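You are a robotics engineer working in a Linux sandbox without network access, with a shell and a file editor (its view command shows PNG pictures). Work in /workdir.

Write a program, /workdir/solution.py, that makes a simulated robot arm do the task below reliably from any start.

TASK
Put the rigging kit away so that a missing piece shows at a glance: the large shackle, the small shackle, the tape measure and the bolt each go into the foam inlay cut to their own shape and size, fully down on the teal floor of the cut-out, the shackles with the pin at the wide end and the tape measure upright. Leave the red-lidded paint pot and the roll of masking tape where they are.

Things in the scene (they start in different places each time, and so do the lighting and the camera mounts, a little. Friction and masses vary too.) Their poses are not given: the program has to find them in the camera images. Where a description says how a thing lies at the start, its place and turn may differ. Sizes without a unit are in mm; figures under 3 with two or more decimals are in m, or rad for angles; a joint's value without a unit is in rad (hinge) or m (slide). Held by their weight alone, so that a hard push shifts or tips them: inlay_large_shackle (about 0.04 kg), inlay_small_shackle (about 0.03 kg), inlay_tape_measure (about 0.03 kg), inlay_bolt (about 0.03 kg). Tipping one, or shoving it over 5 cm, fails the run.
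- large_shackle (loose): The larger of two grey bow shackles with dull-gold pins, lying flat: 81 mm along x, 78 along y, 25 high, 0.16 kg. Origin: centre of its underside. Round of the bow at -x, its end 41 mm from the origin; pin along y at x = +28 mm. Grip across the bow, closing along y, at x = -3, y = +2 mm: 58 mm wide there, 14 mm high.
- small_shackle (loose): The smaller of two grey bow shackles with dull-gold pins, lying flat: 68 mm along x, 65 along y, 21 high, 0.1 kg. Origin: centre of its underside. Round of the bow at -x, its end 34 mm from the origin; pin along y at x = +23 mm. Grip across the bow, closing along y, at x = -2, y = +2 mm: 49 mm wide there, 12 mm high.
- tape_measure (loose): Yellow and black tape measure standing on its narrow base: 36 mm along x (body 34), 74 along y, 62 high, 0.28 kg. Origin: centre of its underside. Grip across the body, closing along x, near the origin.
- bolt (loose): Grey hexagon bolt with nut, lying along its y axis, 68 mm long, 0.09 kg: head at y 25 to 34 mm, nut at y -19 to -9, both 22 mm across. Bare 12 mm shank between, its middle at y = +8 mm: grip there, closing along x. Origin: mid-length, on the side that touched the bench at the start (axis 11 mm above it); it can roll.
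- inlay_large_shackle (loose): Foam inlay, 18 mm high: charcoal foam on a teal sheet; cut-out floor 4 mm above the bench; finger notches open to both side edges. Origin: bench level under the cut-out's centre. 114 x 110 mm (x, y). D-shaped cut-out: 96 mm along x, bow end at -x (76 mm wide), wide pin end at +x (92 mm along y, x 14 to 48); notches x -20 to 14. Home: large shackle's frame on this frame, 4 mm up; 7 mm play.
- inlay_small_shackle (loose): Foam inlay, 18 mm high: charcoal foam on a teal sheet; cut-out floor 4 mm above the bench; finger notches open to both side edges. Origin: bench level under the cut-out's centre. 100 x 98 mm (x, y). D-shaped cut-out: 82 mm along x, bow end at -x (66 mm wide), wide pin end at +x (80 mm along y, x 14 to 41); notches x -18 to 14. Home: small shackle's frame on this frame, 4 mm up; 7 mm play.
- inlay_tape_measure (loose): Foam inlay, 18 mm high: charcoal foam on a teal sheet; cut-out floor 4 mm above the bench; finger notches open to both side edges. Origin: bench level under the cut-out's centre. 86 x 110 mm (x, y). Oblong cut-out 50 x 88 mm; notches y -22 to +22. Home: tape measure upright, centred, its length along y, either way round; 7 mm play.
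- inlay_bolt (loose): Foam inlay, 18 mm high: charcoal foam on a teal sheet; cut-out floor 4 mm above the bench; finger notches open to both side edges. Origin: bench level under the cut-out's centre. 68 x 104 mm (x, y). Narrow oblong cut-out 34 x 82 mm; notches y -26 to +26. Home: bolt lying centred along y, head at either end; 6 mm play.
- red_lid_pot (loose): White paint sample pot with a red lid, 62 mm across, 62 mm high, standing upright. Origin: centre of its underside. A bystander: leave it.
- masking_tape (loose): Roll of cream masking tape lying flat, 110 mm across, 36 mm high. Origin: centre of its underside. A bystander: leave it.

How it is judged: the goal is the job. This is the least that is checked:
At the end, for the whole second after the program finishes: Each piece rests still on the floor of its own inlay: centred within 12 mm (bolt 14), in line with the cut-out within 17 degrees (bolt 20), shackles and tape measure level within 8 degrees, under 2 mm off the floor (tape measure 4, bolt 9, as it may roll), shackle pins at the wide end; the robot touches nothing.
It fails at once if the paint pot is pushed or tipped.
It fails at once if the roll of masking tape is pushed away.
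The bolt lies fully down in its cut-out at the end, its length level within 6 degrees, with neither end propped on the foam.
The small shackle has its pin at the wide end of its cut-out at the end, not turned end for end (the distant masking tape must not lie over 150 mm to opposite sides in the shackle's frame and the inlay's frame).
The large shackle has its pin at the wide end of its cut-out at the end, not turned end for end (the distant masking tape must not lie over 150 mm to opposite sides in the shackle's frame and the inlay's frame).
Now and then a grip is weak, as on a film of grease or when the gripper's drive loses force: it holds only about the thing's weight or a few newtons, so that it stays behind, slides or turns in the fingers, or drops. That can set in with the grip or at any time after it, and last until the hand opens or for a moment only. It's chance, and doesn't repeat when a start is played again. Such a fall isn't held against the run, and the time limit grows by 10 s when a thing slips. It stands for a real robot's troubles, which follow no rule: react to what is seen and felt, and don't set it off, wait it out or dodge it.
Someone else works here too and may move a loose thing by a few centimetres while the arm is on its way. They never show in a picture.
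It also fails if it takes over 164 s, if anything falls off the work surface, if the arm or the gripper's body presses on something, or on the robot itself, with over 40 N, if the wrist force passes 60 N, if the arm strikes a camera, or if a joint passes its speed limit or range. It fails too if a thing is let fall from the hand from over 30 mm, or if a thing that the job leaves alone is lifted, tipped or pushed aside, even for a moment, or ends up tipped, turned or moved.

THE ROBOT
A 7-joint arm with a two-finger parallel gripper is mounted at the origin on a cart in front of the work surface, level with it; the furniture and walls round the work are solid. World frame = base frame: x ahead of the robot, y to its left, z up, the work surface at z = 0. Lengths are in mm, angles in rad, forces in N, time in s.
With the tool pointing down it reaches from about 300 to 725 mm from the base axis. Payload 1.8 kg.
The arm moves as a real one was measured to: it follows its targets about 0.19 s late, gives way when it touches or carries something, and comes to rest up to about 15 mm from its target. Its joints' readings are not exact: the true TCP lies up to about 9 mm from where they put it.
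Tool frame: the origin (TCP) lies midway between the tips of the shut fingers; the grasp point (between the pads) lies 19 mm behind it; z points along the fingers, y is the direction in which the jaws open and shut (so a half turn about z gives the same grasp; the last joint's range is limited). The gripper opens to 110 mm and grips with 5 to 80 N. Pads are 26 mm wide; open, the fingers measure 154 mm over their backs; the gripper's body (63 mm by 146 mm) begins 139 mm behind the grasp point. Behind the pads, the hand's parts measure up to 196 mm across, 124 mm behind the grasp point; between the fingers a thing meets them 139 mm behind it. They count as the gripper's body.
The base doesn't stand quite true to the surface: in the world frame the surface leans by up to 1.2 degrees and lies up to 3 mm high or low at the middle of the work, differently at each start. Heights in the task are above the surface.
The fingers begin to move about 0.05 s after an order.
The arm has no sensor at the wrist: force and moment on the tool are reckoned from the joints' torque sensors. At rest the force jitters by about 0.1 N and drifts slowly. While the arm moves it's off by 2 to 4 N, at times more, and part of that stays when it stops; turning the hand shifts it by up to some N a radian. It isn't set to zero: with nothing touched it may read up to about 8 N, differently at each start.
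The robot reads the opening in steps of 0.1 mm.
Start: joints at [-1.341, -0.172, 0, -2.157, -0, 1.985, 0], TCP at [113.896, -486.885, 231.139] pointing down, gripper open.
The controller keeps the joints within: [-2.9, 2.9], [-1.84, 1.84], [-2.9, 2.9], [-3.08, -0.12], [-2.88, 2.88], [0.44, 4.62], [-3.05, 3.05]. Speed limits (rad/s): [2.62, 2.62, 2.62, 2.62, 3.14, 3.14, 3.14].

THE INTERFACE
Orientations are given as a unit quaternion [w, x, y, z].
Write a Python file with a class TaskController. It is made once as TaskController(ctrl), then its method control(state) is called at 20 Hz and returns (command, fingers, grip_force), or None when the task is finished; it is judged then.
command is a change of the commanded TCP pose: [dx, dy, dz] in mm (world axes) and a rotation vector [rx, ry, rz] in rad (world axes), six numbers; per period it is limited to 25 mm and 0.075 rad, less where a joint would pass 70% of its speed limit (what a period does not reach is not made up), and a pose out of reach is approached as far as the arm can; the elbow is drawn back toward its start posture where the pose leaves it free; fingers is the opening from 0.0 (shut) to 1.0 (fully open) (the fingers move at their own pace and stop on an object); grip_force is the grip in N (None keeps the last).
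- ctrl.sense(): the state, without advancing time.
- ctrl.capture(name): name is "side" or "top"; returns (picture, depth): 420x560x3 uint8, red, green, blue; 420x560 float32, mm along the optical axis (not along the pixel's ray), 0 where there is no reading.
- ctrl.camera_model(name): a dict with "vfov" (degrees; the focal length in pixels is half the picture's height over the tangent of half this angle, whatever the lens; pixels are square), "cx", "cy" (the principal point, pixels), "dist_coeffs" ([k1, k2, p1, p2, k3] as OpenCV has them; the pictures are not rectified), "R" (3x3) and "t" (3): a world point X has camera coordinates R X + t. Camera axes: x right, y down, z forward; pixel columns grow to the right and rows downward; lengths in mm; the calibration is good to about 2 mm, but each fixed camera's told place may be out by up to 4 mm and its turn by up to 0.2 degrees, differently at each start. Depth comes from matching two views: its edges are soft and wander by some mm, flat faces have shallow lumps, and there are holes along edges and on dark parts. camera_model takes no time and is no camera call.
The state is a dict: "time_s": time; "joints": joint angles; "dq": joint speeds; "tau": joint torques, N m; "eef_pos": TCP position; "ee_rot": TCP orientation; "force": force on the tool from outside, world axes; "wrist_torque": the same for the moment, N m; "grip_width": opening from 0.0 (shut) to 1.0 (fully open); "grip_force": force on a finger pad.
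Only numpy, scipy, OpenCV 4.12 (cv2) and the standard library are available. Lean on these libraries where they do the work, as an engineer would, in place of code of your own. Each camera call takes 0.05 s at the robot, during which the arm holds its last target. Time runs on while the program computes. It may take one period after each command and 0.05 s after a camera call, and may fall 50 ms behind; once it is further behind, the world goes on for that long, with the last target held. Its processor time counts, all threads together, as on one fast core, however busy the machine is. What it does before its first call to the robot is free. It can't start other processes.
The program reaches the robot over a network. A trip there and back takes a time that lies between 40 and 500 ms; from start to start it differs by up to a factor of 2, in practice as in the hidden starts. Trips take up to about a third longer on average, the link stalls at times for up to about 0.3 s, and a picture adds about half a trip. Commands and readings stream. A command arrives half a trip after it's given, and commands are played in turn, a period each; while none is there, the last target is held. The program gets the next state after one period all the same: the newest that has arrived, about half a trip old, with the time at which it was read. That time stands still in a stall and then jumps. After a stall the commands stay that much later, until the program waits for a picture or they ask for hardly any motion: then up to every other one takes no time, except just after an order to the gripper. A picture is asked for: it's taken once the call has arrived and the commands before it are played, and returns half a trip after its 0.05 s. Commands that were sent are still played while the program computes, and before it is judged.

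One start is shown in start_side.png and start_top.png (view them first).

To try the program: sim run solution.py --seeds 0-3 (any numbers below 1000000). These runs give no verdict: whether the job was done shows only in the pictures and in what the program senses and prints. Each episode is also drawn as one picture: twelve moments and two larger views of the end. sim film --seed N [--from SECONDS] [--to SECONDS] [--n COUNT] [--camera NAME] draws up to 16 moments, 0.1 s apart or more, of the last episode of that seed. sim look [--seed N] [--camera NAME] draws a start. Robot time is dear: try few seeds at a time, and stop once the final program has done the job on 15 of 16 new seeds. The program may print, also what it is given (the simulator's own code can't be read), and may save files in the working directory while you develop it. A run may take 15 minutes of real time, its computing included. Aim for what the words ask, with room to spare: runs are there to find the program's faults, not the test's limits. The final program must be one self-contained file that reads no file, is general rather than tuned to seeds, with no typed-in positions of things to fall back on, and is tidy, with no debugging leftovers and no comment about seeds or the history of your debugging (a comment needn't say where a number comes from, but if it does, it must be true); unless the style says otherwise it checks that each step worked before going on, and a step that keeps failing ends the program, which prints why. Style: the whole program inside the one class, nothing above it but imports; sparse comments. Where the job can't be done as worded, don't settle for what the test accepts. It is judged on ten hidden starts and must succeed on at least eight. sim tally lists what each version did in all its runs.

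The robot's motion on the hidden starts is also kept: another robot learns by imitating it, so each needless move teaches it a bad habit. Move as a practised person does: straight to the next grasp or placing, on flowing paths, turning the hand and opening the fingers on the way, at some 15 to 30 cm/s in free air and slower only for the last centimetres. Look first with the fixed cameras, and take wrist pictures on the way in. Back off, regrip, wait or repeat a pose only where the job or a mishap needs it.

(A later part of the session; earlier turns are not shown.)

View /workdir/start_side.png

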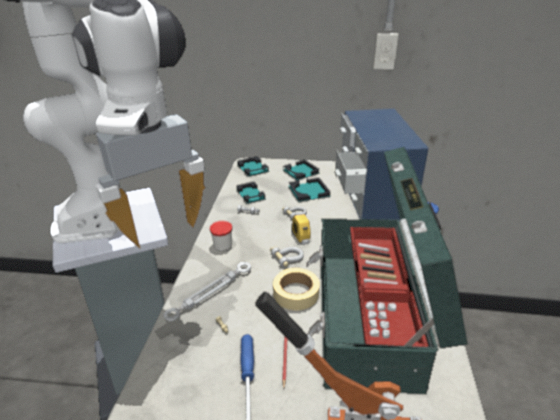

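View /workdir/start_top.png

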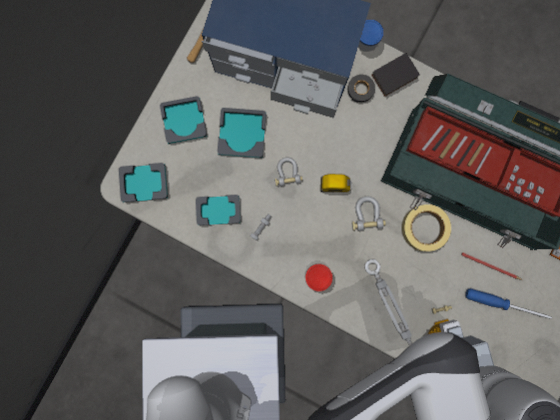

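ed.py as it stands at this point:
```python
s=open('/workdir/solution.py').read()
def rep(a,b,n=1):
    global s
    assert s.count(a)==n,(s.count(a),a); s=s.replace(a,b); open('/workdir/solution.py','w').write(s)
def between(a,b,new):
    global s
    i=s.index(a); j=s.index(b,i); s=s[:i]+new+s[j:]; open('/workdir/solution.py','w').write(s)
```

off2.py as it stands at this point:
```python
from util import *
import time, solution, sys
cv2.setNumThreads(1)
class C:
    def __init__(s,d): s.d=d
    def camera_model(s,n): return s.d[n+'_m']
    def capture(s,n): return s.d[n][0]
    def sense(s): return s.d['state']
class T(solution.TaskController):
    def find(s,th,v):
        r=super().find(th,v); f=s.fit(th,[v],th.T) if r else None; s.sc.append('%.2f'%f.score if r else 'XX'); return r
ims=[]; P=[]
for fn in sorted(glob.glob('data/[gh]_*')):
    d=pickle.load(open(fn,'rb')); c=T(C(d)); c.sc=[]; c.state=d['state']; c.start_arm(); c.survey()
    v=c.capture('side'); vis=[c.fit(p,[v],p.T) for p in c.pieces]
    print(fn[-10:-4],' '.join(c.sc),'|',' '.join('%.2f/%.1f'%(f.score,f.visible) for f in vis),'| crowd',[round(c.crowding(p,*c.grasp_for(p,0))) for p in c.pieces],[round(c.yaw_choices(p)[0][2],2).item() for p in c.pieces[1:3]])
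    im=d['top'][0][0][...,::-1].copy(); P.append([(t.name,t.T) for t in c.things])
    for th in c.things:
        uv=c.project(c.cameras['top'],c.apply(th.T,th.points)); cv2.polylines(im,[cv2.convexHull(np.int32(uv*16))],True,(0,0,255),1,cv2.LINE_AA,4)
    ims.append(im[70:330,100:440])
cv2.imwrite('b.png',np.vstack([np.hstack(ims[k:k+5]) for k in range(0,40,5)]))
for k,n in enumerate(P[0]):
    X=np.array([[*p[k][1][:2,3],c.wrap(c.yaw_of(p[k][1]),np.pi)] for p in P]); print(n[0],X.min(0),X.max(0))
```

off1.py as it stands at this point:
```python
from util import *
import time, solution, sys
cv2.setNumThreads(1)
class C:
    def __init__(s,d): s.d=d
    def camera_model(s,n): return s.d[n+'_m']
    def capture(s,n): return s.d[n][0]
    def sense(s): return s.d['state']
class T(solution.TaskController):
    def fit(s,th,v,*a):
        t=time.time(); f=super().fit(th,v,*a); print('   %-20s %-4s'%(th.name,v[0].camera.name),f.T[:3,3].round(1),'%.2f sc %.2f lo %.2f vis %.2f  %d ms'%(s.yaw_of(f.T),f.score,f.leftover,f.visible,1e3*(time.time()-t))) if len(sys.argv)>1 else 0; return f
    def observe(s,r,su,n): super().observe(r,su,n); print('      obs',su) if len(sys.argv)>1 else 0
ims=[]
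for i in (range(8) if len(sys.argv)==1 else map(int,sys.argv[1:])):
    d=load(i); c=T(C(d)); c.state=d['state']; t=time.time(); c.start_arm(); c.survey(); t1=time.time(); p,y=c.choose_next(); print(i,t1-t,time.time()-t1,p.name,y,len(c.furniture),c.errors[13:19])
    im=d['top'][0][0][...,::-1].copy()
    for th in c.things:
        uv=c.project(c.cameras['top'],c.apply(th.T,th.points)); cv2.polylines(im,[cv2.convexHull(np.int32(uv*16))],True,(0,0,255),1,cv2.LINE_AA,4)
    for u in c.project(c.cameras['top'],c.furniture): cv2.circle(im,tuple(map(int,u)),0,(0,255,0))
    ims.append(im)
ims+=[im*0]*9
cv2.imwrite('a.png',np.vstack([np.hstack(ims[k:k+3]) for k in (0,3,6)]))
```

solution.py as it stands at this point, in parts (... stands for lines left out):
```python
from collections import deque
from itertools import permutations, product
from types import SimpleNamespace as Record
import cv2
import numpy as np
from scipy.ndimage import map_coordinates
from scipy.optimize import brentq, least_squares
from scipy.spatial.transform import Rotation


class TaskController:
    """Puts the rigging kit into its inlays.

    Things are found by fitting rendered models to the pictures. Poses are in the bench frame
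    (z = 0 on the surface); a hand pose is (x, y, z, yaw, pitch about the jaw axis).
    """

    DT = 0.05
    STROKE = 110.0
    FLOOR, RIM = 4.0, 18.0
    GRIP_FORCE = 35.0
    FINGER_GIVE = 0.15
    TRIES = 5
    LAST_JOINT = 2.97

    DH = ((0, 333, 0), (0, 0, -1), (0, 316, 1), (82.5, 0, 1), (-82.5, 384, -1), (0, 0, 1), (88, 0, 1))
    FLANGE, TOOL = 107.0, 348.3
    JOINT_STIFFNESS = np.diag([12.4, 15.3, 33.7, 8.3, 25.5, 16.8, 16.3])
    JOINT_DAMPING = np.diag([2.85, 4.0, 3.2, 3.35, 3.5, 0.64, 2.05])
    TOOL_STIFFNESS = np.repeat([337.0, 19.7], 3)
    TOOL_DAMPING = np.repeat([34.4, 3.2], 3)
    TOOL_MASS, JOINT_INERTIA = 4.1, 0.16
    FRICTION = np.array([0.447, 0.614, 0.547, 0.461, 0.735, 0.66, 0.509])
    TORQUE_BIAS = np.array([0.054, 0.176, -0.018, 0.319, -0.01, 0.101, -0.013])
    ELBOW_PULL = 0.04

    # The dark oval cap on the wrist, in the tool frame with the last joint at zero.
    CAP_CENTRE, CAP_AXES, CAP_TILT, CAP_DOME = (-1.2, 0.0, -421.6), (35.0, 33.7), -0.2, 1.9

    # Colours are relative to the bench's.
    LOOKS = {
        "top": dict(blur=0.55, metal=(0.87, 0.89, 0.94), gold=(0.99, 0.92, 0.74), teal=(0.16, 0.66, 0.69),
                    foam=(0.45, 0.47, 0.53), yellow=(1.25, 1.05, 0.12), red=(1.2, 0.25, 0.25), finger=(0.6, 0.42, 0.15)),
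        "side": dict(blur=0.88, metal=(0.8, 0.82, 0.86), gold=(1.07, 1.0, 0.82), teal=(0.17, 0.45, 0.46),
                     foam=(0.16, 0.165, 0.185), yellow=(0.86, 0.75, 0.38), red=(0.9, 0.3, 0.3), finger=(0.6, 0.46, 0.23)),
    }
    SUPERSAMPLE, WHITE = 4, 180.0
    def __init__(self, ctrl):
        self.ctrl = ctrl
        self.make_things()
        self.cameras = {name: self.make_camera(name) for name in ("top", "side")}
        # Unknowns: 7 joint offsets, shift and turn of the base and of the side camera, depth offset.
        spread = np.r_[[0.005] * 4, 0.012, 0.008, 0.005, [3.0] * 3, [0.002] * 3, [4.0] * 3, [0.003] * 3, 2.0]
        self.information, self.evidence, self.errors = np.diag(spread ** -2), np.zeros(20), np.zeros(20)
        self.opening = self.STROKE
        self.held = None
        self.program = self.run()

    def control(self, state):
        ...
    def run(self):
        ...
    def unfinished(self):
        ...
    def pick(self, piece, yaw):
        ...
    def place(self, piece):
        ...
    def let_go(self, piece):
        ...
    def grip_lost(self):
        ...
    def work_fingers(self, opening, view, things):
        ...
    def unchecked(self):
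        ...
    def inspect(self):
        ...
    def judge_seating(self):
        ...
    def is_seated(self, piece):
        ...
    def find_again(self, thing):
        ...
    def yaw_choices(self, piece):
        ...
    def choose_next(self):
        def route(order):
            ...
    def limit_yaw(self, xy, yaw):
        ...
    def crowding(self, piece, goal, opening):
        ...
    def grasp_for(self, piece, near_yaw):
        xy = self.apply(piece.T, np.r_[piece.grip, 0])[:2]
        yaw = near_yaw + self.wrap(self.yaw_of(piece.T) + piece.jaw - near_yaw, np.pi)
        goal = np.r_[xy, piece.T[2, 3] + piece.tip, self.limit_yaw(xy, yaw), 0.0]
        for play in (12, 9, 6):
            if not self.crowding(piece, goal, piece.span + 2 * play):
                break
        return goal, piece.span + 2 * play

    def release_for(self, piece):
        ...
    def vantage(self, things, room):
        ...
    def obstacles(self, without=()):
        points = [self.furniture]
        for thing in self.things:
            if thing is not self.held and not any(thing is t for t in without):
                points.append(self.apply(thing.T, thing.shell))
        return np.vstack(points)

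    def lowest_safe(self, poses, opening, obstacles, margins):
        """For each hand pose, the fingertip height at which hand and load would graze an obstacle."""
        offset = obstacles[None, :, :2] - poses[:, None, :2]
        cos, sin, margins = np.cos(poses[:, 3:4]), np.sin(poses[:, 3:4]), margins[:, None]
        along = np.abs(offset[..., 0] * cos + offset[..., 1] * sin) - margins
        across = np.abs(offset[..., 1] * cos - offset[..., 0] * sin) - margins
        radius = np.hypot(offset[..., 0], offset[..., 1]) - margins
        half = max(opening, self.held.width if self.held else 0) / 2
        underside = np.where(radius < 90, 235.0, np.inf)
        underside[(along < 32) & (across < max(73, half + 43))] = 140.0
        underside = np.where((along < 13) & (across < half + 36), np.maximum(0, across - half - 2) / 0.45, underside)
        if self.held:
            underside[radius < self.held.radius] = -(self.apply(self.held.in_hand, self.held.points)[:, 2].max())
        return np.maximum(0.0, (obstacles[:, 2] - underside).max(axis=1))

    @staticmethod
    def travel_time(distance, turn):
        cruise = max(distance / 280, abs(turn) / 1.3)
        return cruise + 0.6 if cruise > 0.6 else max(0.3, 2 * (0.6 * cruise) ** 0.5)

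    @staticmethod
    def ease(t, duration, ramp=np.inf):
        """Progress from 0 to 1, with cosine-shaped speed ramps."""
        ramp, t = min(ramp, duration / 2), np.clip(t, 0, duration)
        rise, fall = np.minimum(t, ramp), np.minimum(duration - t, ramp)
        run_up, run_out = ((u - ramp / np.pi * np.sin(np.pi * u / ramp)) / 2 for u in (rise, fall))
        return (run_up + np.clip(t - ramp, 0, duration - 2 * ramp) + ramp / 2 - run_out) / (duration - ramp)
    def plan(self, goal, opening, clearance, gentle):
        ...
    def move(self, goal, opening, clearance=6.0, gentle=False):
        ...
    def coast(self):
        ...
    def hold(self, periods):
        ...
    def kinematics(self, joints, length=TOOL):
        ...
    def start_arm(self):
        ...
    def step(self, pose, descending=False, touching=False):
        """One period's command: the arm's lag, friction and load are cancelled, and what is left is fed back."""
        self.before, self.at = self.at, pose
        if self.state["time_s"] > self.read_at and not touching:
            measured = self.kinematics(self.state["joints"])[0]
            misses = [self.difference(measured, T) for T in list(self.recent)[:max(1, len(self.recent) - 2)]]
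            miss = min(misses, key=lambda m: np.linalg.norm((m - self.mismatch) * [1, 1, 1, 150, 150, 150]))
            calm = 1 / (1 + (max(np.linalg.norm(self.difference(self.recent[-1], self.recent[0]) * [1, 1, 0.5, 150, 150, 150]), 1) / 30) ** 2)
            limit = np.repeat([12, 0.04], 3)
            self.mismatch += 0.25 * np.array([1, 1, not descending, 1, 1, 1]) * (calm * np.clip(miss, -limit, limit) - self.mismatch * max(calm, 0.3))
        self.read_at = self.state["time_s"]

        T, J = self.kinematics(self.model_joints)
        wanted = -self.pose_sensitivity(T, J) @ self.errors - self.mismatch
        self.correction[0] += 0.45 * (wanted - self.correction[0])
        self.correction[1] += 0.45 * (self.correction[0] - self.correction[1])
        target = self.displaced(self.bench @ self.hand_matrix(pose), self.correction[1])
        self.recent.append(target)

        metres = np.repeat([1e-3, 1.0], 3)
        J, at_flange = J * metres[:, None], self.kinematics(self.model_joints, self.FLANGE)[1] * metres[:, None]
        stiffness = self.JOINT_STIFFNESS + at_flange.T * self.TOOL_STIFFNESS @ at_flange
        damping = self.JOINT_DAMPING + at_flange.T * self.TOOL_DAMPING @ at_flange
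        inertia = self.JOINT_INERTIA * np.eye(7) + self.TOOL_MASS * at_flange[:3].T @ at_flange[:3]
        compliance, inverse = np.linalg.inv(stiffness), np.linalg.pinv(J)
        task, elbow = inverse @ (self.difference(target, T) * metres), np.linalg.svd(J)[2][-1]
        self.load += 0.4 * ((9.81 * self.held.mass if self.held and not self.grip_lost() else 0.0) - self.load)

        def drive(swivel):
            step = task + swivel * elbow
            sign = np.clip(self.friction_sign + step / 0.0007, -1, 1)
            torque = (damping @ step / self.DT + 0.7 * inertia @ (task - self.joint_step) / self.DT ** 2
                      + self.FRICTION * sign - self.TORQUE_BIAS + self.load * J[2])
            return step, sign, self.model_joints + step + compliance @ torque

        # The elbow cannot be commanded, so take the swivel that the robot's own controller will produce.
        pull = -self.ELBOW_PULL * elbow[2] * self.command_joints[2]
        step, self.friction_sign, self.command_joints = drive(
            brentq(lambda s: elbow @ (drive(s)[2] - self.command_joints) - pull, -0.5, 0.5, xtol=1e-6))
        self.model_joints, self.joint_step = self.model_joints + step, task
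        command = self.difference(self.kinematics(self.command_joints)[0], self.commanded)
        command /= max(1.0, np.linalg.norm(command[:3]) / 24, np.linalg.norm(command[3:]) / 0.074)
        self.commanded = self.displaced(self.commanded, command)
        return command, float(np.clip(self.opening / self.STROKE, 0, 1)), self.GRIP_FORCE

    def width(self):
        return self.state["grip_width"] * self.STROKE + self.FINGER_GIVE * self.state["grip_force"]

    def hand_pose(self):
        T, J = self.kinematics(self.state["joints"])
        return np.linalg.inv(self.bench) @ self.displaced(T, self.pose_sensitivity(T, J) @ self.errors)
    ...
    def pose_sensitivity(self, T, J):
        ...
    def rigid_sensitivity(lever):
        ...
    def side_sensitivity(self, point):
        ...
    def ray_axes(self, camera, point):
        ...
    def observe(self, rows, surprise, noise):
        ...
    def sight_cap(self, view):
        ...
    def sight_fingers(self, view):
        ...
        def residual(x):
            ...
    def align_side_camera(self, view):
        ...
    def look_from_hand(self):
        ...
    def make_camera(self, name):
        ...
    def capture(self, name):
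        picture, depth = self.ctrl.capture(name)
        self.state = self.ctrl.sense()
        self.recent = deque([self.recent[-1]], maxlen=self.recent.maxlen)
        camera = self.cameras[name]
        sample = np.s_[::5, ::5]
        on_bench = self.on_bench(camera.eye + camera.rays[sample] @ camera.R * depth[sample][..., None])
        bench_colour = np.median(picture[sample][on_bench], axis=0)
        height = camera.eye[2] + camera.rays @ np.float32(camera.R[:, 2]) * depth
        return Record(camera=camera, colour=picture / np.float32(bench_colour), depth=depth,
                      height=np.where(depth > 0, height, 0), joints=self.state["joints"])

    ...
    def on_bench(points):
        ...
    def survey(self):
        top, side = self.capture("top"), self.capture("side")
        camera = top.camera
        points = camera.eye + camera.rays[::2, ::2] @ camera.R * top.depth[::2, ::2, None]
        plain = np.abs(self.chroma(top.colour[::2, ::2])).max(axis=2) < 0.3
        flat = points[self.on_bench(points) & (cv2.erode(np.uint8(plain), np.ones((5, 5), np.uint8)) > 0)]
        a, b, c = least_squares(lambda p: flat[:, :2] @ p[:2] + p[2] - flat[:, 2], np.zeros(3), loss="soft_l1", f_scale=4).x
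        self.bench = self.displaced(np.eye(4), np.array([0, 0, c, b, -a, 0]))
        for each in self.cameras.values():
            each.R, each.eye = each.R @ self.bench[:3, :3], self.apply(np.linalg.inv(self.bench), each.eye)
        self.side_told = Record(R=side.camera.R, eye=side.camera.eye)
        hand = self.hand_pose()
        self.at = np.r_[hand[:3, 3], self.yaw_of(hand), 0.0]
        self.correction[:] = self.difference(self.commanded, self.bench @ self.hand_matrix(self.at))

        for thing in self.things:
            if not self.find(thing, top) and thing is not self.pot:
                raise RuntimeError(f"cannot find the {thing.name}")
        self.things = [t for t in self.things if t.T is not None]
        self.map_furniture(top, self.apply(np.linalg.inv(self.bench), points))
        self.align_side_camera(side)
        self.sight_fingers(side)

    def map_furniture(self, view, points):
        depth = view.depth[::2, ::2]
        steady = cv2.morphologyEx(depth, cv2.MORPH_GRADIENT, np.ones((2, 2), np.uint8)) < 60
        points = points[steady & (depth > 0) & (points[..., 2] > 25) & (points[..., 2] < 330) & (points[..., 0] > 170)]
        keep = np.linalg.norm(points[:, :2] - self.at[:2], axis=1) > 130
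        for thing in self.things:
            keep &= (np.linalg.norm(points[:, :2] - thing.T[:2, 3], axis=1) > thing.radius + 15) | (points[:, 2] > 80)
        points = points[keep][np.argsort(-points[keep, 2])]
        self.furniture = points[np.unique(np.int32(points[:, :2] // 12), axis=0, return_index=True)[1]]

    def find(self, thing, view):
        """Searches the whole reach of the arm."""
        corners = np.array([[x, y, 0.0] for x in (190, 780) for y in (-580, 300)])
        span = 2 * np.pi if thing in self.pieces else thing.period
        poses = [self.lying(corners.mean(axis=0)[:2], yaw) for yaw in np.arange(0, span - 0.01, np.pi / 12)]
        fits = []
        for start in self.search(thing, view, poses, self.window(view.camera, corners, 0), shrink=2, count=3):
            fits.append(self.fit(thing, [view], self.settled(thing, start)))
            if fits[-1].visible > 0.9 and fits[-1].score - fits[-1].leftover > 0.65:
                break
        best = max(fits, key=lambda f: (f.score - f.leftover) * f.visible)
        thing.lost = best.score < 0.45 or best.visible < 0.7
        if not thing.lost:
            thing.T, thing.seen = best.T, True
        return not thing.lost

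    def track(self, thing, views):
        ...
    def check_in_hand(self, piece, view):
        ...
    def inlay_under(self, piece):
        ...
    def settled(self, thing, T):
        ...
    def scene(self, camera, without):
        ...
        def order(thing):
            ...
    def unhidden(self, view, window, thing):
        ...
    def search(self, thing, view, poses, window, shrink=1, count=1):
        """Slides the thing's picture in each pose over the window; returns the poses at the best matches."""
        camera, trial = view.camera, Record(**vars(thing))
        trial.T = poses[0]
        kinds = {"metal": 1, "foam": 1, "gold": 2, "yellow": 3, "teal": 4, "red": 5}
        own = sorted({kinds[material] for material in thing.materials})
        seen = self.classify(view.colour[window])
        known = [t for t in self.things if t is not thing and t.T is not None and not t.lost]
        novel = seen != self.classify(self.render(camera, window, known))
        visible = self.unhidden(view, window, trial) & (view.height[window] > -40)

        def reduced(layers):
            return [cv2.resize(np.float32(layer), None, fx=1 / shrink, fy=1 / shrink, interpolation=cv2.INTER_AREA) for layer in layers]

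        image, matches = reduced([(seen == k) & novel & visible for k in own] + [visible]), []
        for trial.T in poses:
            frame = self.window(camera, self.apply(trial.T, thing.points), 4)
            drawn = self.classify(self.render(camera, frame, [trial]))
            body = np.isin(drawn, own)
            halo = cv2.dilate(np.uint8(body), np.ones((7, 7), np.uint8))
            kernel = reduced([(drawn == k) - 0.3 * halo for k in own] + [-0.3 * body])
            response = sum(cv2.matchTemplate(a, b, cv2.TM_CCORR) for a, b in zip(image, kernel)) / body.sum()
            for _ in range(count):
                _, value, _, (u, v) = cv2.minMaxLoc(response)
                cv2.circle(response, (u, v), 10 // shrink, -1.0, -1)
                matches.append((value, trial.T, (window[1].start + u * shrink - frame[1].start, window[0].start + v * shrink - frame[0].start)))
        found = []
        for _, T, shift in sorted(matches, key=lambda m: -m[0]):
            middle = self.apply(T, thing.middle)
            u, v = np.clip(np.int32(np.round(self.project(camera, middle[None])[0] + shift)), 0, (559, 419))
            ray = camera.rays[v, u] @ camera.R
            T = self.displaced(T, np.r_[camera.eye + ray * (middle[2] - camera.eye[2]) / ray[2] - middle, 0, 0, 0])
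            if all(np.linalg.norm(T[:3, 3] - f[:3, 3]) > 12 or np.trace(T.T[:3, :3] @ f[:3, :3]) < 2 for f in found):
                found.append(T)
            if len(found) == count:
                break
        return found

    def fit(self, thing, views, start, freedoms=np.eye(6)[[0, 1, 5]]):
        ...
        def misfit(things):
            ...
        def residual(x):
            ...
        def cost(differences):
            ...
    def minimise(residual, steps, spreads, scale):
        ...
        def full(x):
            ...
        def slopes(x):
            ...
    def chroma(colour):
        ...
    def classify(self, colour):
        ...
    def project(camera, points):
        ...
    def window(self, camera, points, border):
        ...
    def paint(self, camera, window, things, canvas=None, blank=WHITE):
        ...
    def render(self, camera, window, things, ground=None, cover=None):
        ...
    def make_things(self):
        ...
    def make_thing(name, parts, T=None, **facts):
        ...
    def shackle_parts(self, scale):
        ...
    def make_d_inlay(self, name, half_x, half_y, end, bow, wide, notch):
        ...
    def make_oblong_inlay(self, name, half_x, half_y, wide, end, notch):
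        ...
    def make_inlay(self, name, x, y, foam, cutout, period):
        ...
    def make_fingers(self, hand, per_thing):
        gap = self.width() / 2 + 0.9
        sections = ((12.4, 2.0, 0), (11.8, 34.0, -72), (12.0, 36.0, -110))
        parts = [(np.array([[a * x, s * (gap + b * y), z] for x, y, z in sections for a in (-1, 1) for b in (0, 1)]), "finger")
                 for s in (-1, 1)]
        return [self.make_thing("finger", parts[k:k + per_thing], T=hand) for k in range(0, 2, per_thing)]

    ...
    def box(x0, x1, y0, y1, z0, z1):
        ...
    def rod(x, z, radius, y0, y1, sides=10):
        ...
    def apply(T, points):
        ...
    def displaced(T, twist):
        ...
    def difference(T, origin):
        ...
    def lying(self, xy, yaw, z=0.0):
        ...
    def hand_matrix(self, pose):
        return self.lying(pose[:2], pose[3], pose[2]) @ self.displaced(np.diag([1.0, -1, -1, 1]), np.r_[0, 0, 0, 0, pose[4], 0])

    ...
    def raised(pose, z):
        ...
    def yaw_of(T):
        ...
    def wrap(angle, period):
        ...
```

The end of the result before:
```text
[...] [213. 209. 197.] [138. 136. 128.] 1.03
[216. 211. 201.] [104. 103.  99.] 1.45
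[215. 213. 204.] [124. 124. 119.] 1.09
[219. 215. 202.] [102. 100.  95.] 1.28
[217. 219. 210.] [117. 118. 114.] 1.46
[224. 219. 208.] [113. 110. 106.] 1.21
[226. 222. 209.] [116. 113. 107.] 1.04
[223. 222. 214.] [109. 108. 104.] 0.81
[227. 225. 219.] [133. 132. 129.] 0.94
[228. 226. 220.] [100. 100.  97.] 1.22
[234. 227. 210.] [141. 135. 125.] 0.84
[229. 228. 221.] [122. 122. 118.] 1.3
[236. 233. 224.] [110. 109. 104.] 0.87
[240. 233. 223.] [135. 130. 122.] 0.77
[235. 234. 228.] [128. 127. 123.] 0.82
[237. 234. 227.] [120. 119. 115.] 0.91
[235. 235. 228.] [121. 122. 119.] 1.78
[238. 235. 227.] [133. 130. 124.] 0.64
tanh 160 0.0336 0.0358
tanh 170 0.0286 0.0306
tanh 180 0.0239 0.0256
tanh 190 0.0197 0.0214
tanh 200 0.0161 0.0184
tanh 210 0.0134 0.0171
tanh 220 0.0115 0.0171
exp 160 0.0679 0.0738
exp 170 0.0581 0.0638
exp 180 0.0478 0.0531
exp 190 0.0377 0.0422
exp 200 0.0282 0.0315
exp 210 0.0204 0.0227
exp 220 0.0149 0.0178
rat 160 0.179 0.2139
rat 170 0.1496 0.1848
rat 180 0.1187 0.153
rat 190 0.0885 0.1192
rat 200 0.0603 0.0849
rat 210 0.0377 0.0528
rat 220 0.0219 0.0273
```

```bash
cd /workdir; python3 - <<'E'
from ed import *
between("    JOINT_STIFFNESS =","    ELBOW_PULL","""    JOINT_STIFFNESS = np.diag([20.1, 15.0, 34.9, 17.8, 25.3, 16.8, 12.0])
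    JOINT_DAMPING = np.diag([3.29, 4.09, 4.57, 3.98, 2.48, 1.68, 1.69])
    JOINT_INERTIA = np.diag([0.3, 0.54, 0.36, 0.25, 0.1, 0.09, 0.09])
    TOOL_STIFFNESS = np.repeat([329.0, 17.1], 3)
    TOOL_DAMPING = np.repeat([37.3, 2.71], 3)
    TOOL_INERTIA = np.repeat([4.46, 0.05], 3)
    FRICTION = np.array([0.5, 0.9, 0.524, 0.647, 0.734, 0.644, 0.422])
    TORQUE_BIAS = np.array([0.029, 0.142, 0.026, 0.311, 0.008, 0.101, 0.005])
""")
rep("ELBOW_PULL = 0.04","ELBOW_PULL = 0.042")
rep("inertia = self.JOINT_INERTIA * np.eye(7) + self.TOOL_MASS * at_flange[:3].T @ at_flange[:3]","inertia = self.JOINT_INERTIA + at_flange.T * self.TOOL_INERTIA @ at_flange")
rep("0.7 * inertia @ (task","0.9 * inertia @ (task")
rep("        self.recent = deque([self.recent[-1]], maxlen=self.recent.maxlen)\n","        self.catch_up()\n")
rep("    def width(self):","""    def catch_up(self):
        \"\"\"After a picture no command is under way: forget them, and take over the real elbow.\"\"\"
        self.recent = deque([self.recent[-1]], maxlen=self.recent.maxlen)
        elbow = np.linalg.svd(self.kinematics(self.model_joints)[1])[2][-1]
        swivel = elbow @ (self.state["joints"] - self.model_joints) * elbow
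        for joints in (self.model_joints, self.command_joints):
            before = self.kinematics(joints)[0]
            T, J = self.kinematics(joints + swivel)
            joints += swivel + np.linalg.pinv(J) @ self.difference(before, T)

    def width(self):""")
rep("gap = self.width() / 2 + 0.9",'gap = self.state["grip_width"] * self.STROKE / 2 + 0.9')
between("        sample = np.s_[::5, ::5]","    @staticmethod\n    def on_bench","""        colour, sample = self.tone[picture], np.s_[2::5, 2::5]
        on_bench = self.on_bench(camera.eye + camera.rays[sample] @ camera.R * depth[sample][..., None])
        colour /= np.median(colour[sample][on_bench], axis=0)
        plain = np.float32(on_bench & (np.abs(self.chroma(colour[sample])).max(axis=2) < 0.3))[..., None]
        tint = cv2.GaussianBlur(colour[sample] * plain + 0.02, (0, 0), 3)
        colour /= cv2.resize(tint / tint[..., 1:2], (560, 420))
        height = camera.eye[2] + camera.rays @ np.float32(camera.R[:, 2]) * depth
        return Record(camera=camera, colour=colour, depth=depth, height=np.where(depth > 0, height, 0), joints=self.state["joints"])

""")
rep("        self.opening = self.STROKE\n","""        # The cameras compress highlights; this table undoes it.
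        levels = np.arange(256, dtype=np.float32)
        self.tone = np.minimum(levels, 200) + 55 * np.arctanh(np.clip((levels - 200) / 55, 0, 0.98))
        self.opening = self.STROKE
""")
rep("        visible = self.unhidden(view, window, trial) & (view.height[window] > -40)\n","""        off_bench = cv2.dilate(np.uint8(np.abs(view.height[window] - 40) > 80), np.ones((11, 11), np.uint8)) > 0
        visible = self.unhidden(view, window, trial) & ~(off_bench & (camera.name == "top"))
""")
between("    def map_furniture","    def find(self",'''    def map_furniture(self, view, points):
        """The outlines of whatever else stands on the bench, widened a little since depth edges are soft."""
        cell, corner, size = 6.0, np.array([170, -620]), (120, 180)
        modelled = self.render(view.camera, np.s_[0:420, 0:560], self.things)
        modelled = cv2.dilate(np.uint8(np.abs(modelled - 1).max(axis=2) > 0.02), np.ones((9, 9), np.uint8))[::2, ::2] > 0
        coloured = cv2.erode(np.uint8(np.abs(self.chroma(view.colour)).max(axis=2) > 0.4), np.ones((2, 2), np.uint8))[::2, ::2] > 0
        depth, height = view.depth[::2, ::2], points[..., 2]
        steady = (cv2.morphologyEx(depth, cv2.MORPH_GRADIENT, np.ones((2, 2), np.uint8)) < 60) & (depth > 0)
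        points = points[steady & ~modelled & ((height > 25) | (coloured & (height > -10))) & (height < 330)]
        cells = np.int32((points[:, :2] - corner) // cell)
        keep = ((cells >= 0) & (cells < size)).all(axis=1) & (np.linalg.norm(points[:, :2] - self.at[:2], axis=1) > 130)
        heights = np.zeros(size, np.float32)
        np.maximum.at(heights, tuple(cells[keep].T), np.maximum(points[keep, 2], 20))
        near = np.ones((3, 3), np.uint8)
        heights = np.where(cv2.dilate(heights, near) > 70, cv2.dilate(heights, near), heights)
        cells = np.argwhere(heights > cv2.erode(heights, near) + 12)
        self.furniture = np.c_[corner + (cells + 0.5) * cell, heights[tuple(cells.T)]]

''')
between("    def lowest_safe","    @staticmethod\n    def travel_time",'''    def lowest_safe(self, poses, opening, obstacles, margins):
        """For each hand pose, the fingertip height at which hand and load would graze an obstacle."""
        low, high = poses[:, :2].min(axis=0) - 150, poses[:, :2].max(axis=0) + 150
        obstacles = obstacles[((obstacles[:, :2] > low) & (obstacles[:, :2] < high)).all(axis=1)]
        dx, dy, dz = np.moveaxis(obstacles[None] - poses[:, None, :3], 2, 0)
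        cos, sin, margins = np.cos(poses[:, 3:4]), np.sin(poses[:, 3:4]), margins[:, None]
        x = dx * cos + dy * sin - np.maximum(dz, 0) * np.tan(poses[:, 4:5])
        y = dy * cos - dx * sin + np.maximum(dz, 0) * np.tan(poses[:, 5:6])
        along, across = np.abs(x) - margins, np.abs(y) - margins
        half = max(opening, self.held.width if self.held else 0) / 2
        underside = np.where((np.hypot(x, y) < 50 + margins) | (np.hypot(x - 48, y + 48) < 38 + margins), 240.0, np.inf)
        underside[(along < 32) & (across < 73)] = 155.0
        underside[(along < 16) & (across < half + 43)] = 105.0
        underside = np.where((along < 13) & (across < half + 36), np.maximum(0, across - half - 2) / 0.45, underside)
        if self.held:
            load = self.apply(self.hand_matrix(np.r_[0, 0, 0, 0, poses[-1, 4:]]) @ self.held.in_hand, self.held.shell)
            low, high = load.min(axis=0), load.max(axis=0)
            under = (x > low[0] - margins) & (x < high[0] + margins) & (y > low[1] - margins) & (y < high[1] + margins)
            underside[under] = -self.held.tip
        return (obstacles[:, 2] - underside).max(axis=1, initial=0.0)

''')
rep("(x, y, z, yaw, pitch about the jaw axis)","(x, y, z, yaw, pitch about the jaw axis, roll)")
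rep("self.displaced(np.diag([1.0, -1, -1, 1]), np.r_[0, 0, 0, 0, pose[4], 0])","self.displaced(np.diag([1.0, -1, -1, 1]), np.r_[0, 0, 0, pose[5], pose[4], 0])")
rep("self.at = np.r_[hand[:3, 3], self.yaw_of(hand), 0.0]","self.at = np.r_[hand[:3, 3], self.yaw_of(hand), 0, 0]")
rep("self.limit_yaw(xy, yaw), 0.0]","self.limit_yaw(xy, yaw), 0, 0]")
E
python3 - <<'E'
s=open('/workdir/off2.py').read()
s=s.replace("""[round(c.yaw_choices(p)[0][2],2).item() for p in c.pieces[1:3]])""","""'rel',[round(c.crowding(p,np.r_[p.inlay.T[:2,3],p.tip+4,c.yaw_of(p.inlay.T)+p.jaw,0,0],p.width+16)) for p in c.pieces],len(c.furniture))""")
s=s.replace("    ims.append(im[70","    for u in c.project(c.cameras['top'],c.furniture): cv2.circle(im,tuple(map(int,u)),0,(0,255,0))\n    ims.append(im[70")
open('/workdir/off2.py','w').write(s)
E
OMP_NUM_THREADS=1 python3 off2.py
```

View /workdir/b.png

```text
991010 0.79 0.83 0.67 0.70 0.88 0.89 0.93 0.88 0.92 | 0.74/1.0 0.82/1.0 0.00/0.0 0.90/1.0 | crowd [0, 0, 0, 0] rel [44, 0, 0, 0] 1583
601287 0.87 0.89 0.91 0.82 0.91 0.86 0.90 0.94 0.95 | 0.81/1.0 0.80/1.0 0.69/0.9 0.66/1.0 | crowd [0, 0, 120, 0] rel [0, 0, 0, 0] 1609
763361 0.82 0.87 0.93 0.85 0.89 0.81 0.95 0.94 0.93 | 0.82/1.0 0.87/0.8 0.80/0.7 0.88/1.0 | crowd [0, 0, 0, 0] rel [0, 0, 0, 0] 1628
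928448 0.85 0.87 0.84 0.80 0.88 0.87 0.90 0.94 0.96 | 0.79/1.0 0.89/1.0 0.87/1.0 0.90/1.0 | crowd [0, 0, 0, 3] rel [0, 0, 0, 0] 1535
072059 0.86 0.89 0.90 0.79 0.88 0.83 0.92 0.93 0.93 | 0.68/1.0 0.75/0.6 0.69/0.9 0.77/1.0 | crowd [0, 0, 0, 0] rel [0, 0, 0, 0] 1570
480757 0.67 0.72 0.77 0.72 0.74 0.70 0.87 0.87 0.96 | 0.84/1.0 0.89/0.7 0.79/1.0 0.87/1.0 | crowd [0, 0, 0, 0] rel [0, 0, 0, 0] 1630
742077 0.87 0.87 0.87 0.85 0.90 0.87 0.93 0.92 0.92 | 0.74/1.0 0.63/0.8 0.68/1.0 0.52/1.0 | crowd [0, 0, 0, 0] rel [0, 0, 0, 0] 1551
871526 0.88 0.91 0.85 0.85 0.89 0.82 0.91 0.94 0.96 | 0.78/1.0 0.64/1.0 0.67/1.0 0.53/0.9 | crowd [0, 0, 0, 0] rel [0, 0, 0, 0] 1577
709757 0.88 0.89 0.87 0.85 0.92 0.81 0.90 0.91 0.94 | 0.60/1.0 0.44/1.0 0.49/1.0 0.15/1.0 | crowd [0, 0, 0, 0] rel [31, 0, 0, 0] 1561
095578 0.78 0.88 0.85 0.80 0.92 0.87 0.93 0.93 0.95 | 0.67/1.0 0.62/1.0 0.49/1.0 0.37/0.7 | crowd [0, 0, 0, 0] rel [0, 0, 0, 0] 1619
142975 0.79 0.84 0.82 0.78 0.87 0.87 0.94 0.90 0.96 | 0.68/1.0 0.65/0.8 0.56/1.0 0.61/0.5 | crowd [0, 0, 0, 0] rel [0, 0, 0, 56] 1595
438012 0.81 0.85 0.76 0.75 0.73 0.78 0.91 0.92 0.95 | 0.62/1.0 0.60/1.0 0.70/0.8 0.31/1.0 | crowd [0, 0, 0, 0] rel [0, 0, 0, 0] 1616
281816 0.83 0.82 0.86 0.81 0.91 0.82 0.92 0.93 0.94 | 0.78/1.0 0.71/0.5 0.73/1.0 0.66/1.0 | crowd [0, 141, 0, 0] rel [0, 0, 0, 0] 1588
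087259 0.82 0.91 0.83 0.73 0.72 0.84 0.90 0.89 0.95 | 0.83/1.0 0.81/1.0 0.84/1.0 0.91/1.0 | crowd [0, 0, 0, 0] rel [0, 0, 0, 0] 1589
980886 0.65 0.72 0.71 0.63 0.54 0.81 0.92 0.91 0.96 | 0.84/1.0 0.74/1.0 0.77/1.0 0.55/1.0 | crowd [0, 0, 0, 0] rel [0, 0, 0, 0] 1595
741053 0.64 0.74 0.72 0.61 0.65 0.65 0.85 0.83 0.96 | 0.79/1.0 0.77/0.4 0.82/1.0 0.85/1.0 | crowd [0, 0, 0, 0] rel [0, 0, 0, 58] 1585
874009 0.84 0.92 0.91 0.78 0.92 0.83 0.88 0.93 0.94 | 0.79/1.0 0.83/1.0 0.00/0.0 0.81/1.0 | crowd [0, 0, 0, 0] rel [0, 0, 0, 0] 1616
450719 0.74 0.75 0.74 0.71 0.74 0.80 0.93 0.90 0.95 | 0.81/1.0 0.88/0.8 0.90/1.0 0.92/1.0 | crowd [0, 0, 0, 0] rel [0, 25, 0, 0] 1619
394385 0.81 0.76 0.71 0.70 0.84 0.82 0.93 0.91 0.90 | 0.81/1.0 0.84/1.0 0.82/1.0 0.80/1.0 | crowd [0, 0, 0, 0] rel [0, 0, 0, 0] 1583
605911 0.88 0.92 0.86 0.86 0.83 0.88 0.93 0.91 0.93 | 0.80/1.0 0.72/1.0 0.00/0.0 0.71/1.0 | crowd [0, 0, 74, 0] rel [0, 0, 0, 0] 1617
863817 0.90 0.87 0.85 0.85 0.46 0.84 0.93 0.65 0.94 | 0.87/1.0 0.90/1.0 0.90/1.0 0.93/1.0 | crowd [0, 0, 0, 0] rel [0, 0, 0, 0] 1603
445160 0.65 0.69 0.63 0.70 0.84 0.75 0.91 0.85 0.93 | 0.79/1.0 0.76/1.0 0.67/1.0 0.63/1.0 | crowd [0, 0, 0, 0] rel [0, 0, 0, 0] 1538
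049840 0.86 0.87 0.86 0.86 0.89 0.84 0.93 0.91 0.92 | 0.52/1.0 0.70/1.0 0.70/0.9 0.71/1.0 | crowd [0, 0, 0, 0] rel [0, 0, 0, 0] 1584
183892 0.83 0.93 0.86 0.80 0.89 0.81 0.92 0.91 0.94 | 0.77/1.0 0.77/1.0 0.80/1.0 0.72/0.5 | crowd [0, 0, 0, 43] rel [0, 0, 0, 58] 1618
988005 0.83 0.88 0.85 0.82 0.89 0.54 0.91 0.91 0.95 | 0.80/1.0 0.69/0.7 0.78/0.5 0.64/1.0 | crowd [0, 0, 0, 0] rel [0, 0, 0, 0] 1624
992966 0.73 0.87 0.74 0.73 0.64 0.70 0.90 0.85 0.95 | 0.72/1.0 0.72/0.8 0.78/1.0 0.84/1.0 | crowd [0, 0, 0, 0] rel [0, 0, 0, 0] 1607
107572 0.83 0.82 0.86 0.78 0.62 0.71 0.92 0.88 0.96 | 0.81/1.0 0.87/1.0 0.79/1.0 0.87/1.0 | crowd [0, 0, 0, 0] rel [0, 0, 0, 0] 1557
667688 0.84 0.91 0.80 0.78 0.90 0.85 0.94 0.90 0.94 | 0.84/1.0 0.89/1.0 0.82/1.0 0.00/0.0 | crowd [0, 0, 0, 0] rel [0, 0, 0, 0] 1603
090309 0.85 0.87 0.85 0.79 0.89 0.80 0.94 0.91 0.95 | 0.81/1.0 0.88/1.0 0.81/0.3 0.92/1.0 | crowd [0, 0, 0, 0] rel [0, 0, 0, 58] 1604
984810 0.79 0.94 0.84 0.87 0.89 0.86 0.94 0.93 0.96 | 0.69/1.0 0.81/1.0 0.78/1.0 0.75/0.9 | crowd [0, 0, 0, 0] rel [0, 0, 0, 0] 1658
148932 0.77 0.84 0.82 0.75 0.86 0.83 0.92 0.94 0.92 | 0.82/1.0 0.91/1.0 0.88/0.6 0.93/1.0 | crowd [0, 0, 0, 0] rel [0, 0, 0, 0] 1632
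903038 0.86 0.89 0.73 0.76 0.92 0.82 0.90 0.93 0.94 | 0.75/1.0 0.79/1.0 0.76/0.9 0.69/1.0 | crowd [0, 0, 0, 0] rel [0, 0, 0, 0] 1574
317320 0.85 0.79 0.85 0.74 0.90 0.87 0.93 0.94 0.90 | 0.78/1.0 0.73/1.0 0.50/0.5 0.74/1.0 | crowd [0, 0, 0, 0] rel [0, 0, 0, 0] 1565
711517 0.77 0.78 0.77 0.74 0.89 0.88 0.91 0.93 0.94 | 0.68/1.0 0.76/1.0 0.75/1.0 0.82/1.0 | crowd [0, 0, 0, 0] rel [0, 0, 0, 0] 1574
887873 0.69 0.67 0.64 0.61 0.69 0.69 0.87 0.84 0.87 | 0.60/1.0 0.70/1.0 0.69/1.0 0.00/0.0 | crowd [0, 0, 0, 0] rel [0, 0, 0, 0] 1608
466496 0.74 0.68 0.69 0.60 0.69 0.65 0.86 0.86 0.88 | 0.79/1.0 0.66/1.0 0.32/0.6 0.00/0.0 | crowd [0, 0, 100, 0] rel [0, 77, 0, 0] 1621
804807 0.81 0.89 0.84 0.82 0.78 0.78 0.91 0.87 0.95 | 0.72/1.0 0.81/1.0 0.76/0.7 0.83/0.9 | crowd [0, 0, 0, 0] rel [0, 0, 0, 0] 1570
049192 0.86 0.89 0.86 0.87 0.88 0.83 0.94 0.93 0.93 | 0.73/1.0 0.80/1.0 0.00/0.0 0.66/1.0 | crowd [0, 0, 151, 0] rel [0, 0, 0, 0] 1611
511415 0.77 0.79 0.83 0.76 0.76 0.73 0.94 0.88 0.93 | 0.77/1.0 0.79/0.8 0.60/1.0 0.67/1.0 | crowd [0, 0, 0, 0] rel [0, 0, 0, 0] 1575
041748 0.81 0.90 0.89 0.85 0.82 0.85 0.93 0.91 0.94 | 0.64/1.0 0.74/1.0 0.00/0.0 0.71/1.0 | crowd [0, 0, 38, 0] rel [0, 0, 0, 0] 1597
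tape measure inlay [ 419.914 -177.337   -0.211] [713.809 177.095   0.201]
large shackle inlay [ 413.113 -114.061   -0.198] [707.595 125.611   0.181]
small shackle inlay [ 423.43  -114.405   -0.209] [714.409 163.554   0.199]
bolt inlay [ 405.775 -153.876   -0.197] [705.233 162.891   0.205]
paint pot [ 220.527 -348.421   -0.208] [ 314.449 -263.072    0.24 ]
tape measure [ 372.338 -328.725   -0.226] [ 536.83  -173.991    0.972]
large shackle [ 362.114 -371.548   -0.822] [ 614.436 -123.803    0.715]
small shackle [ 319.45  -427.481   -0.918] [ 624.201 -139.684    0.617]
bolt [ 365.304 -414.898   -0.515] [ 604.386 -160.131    0.987]
```

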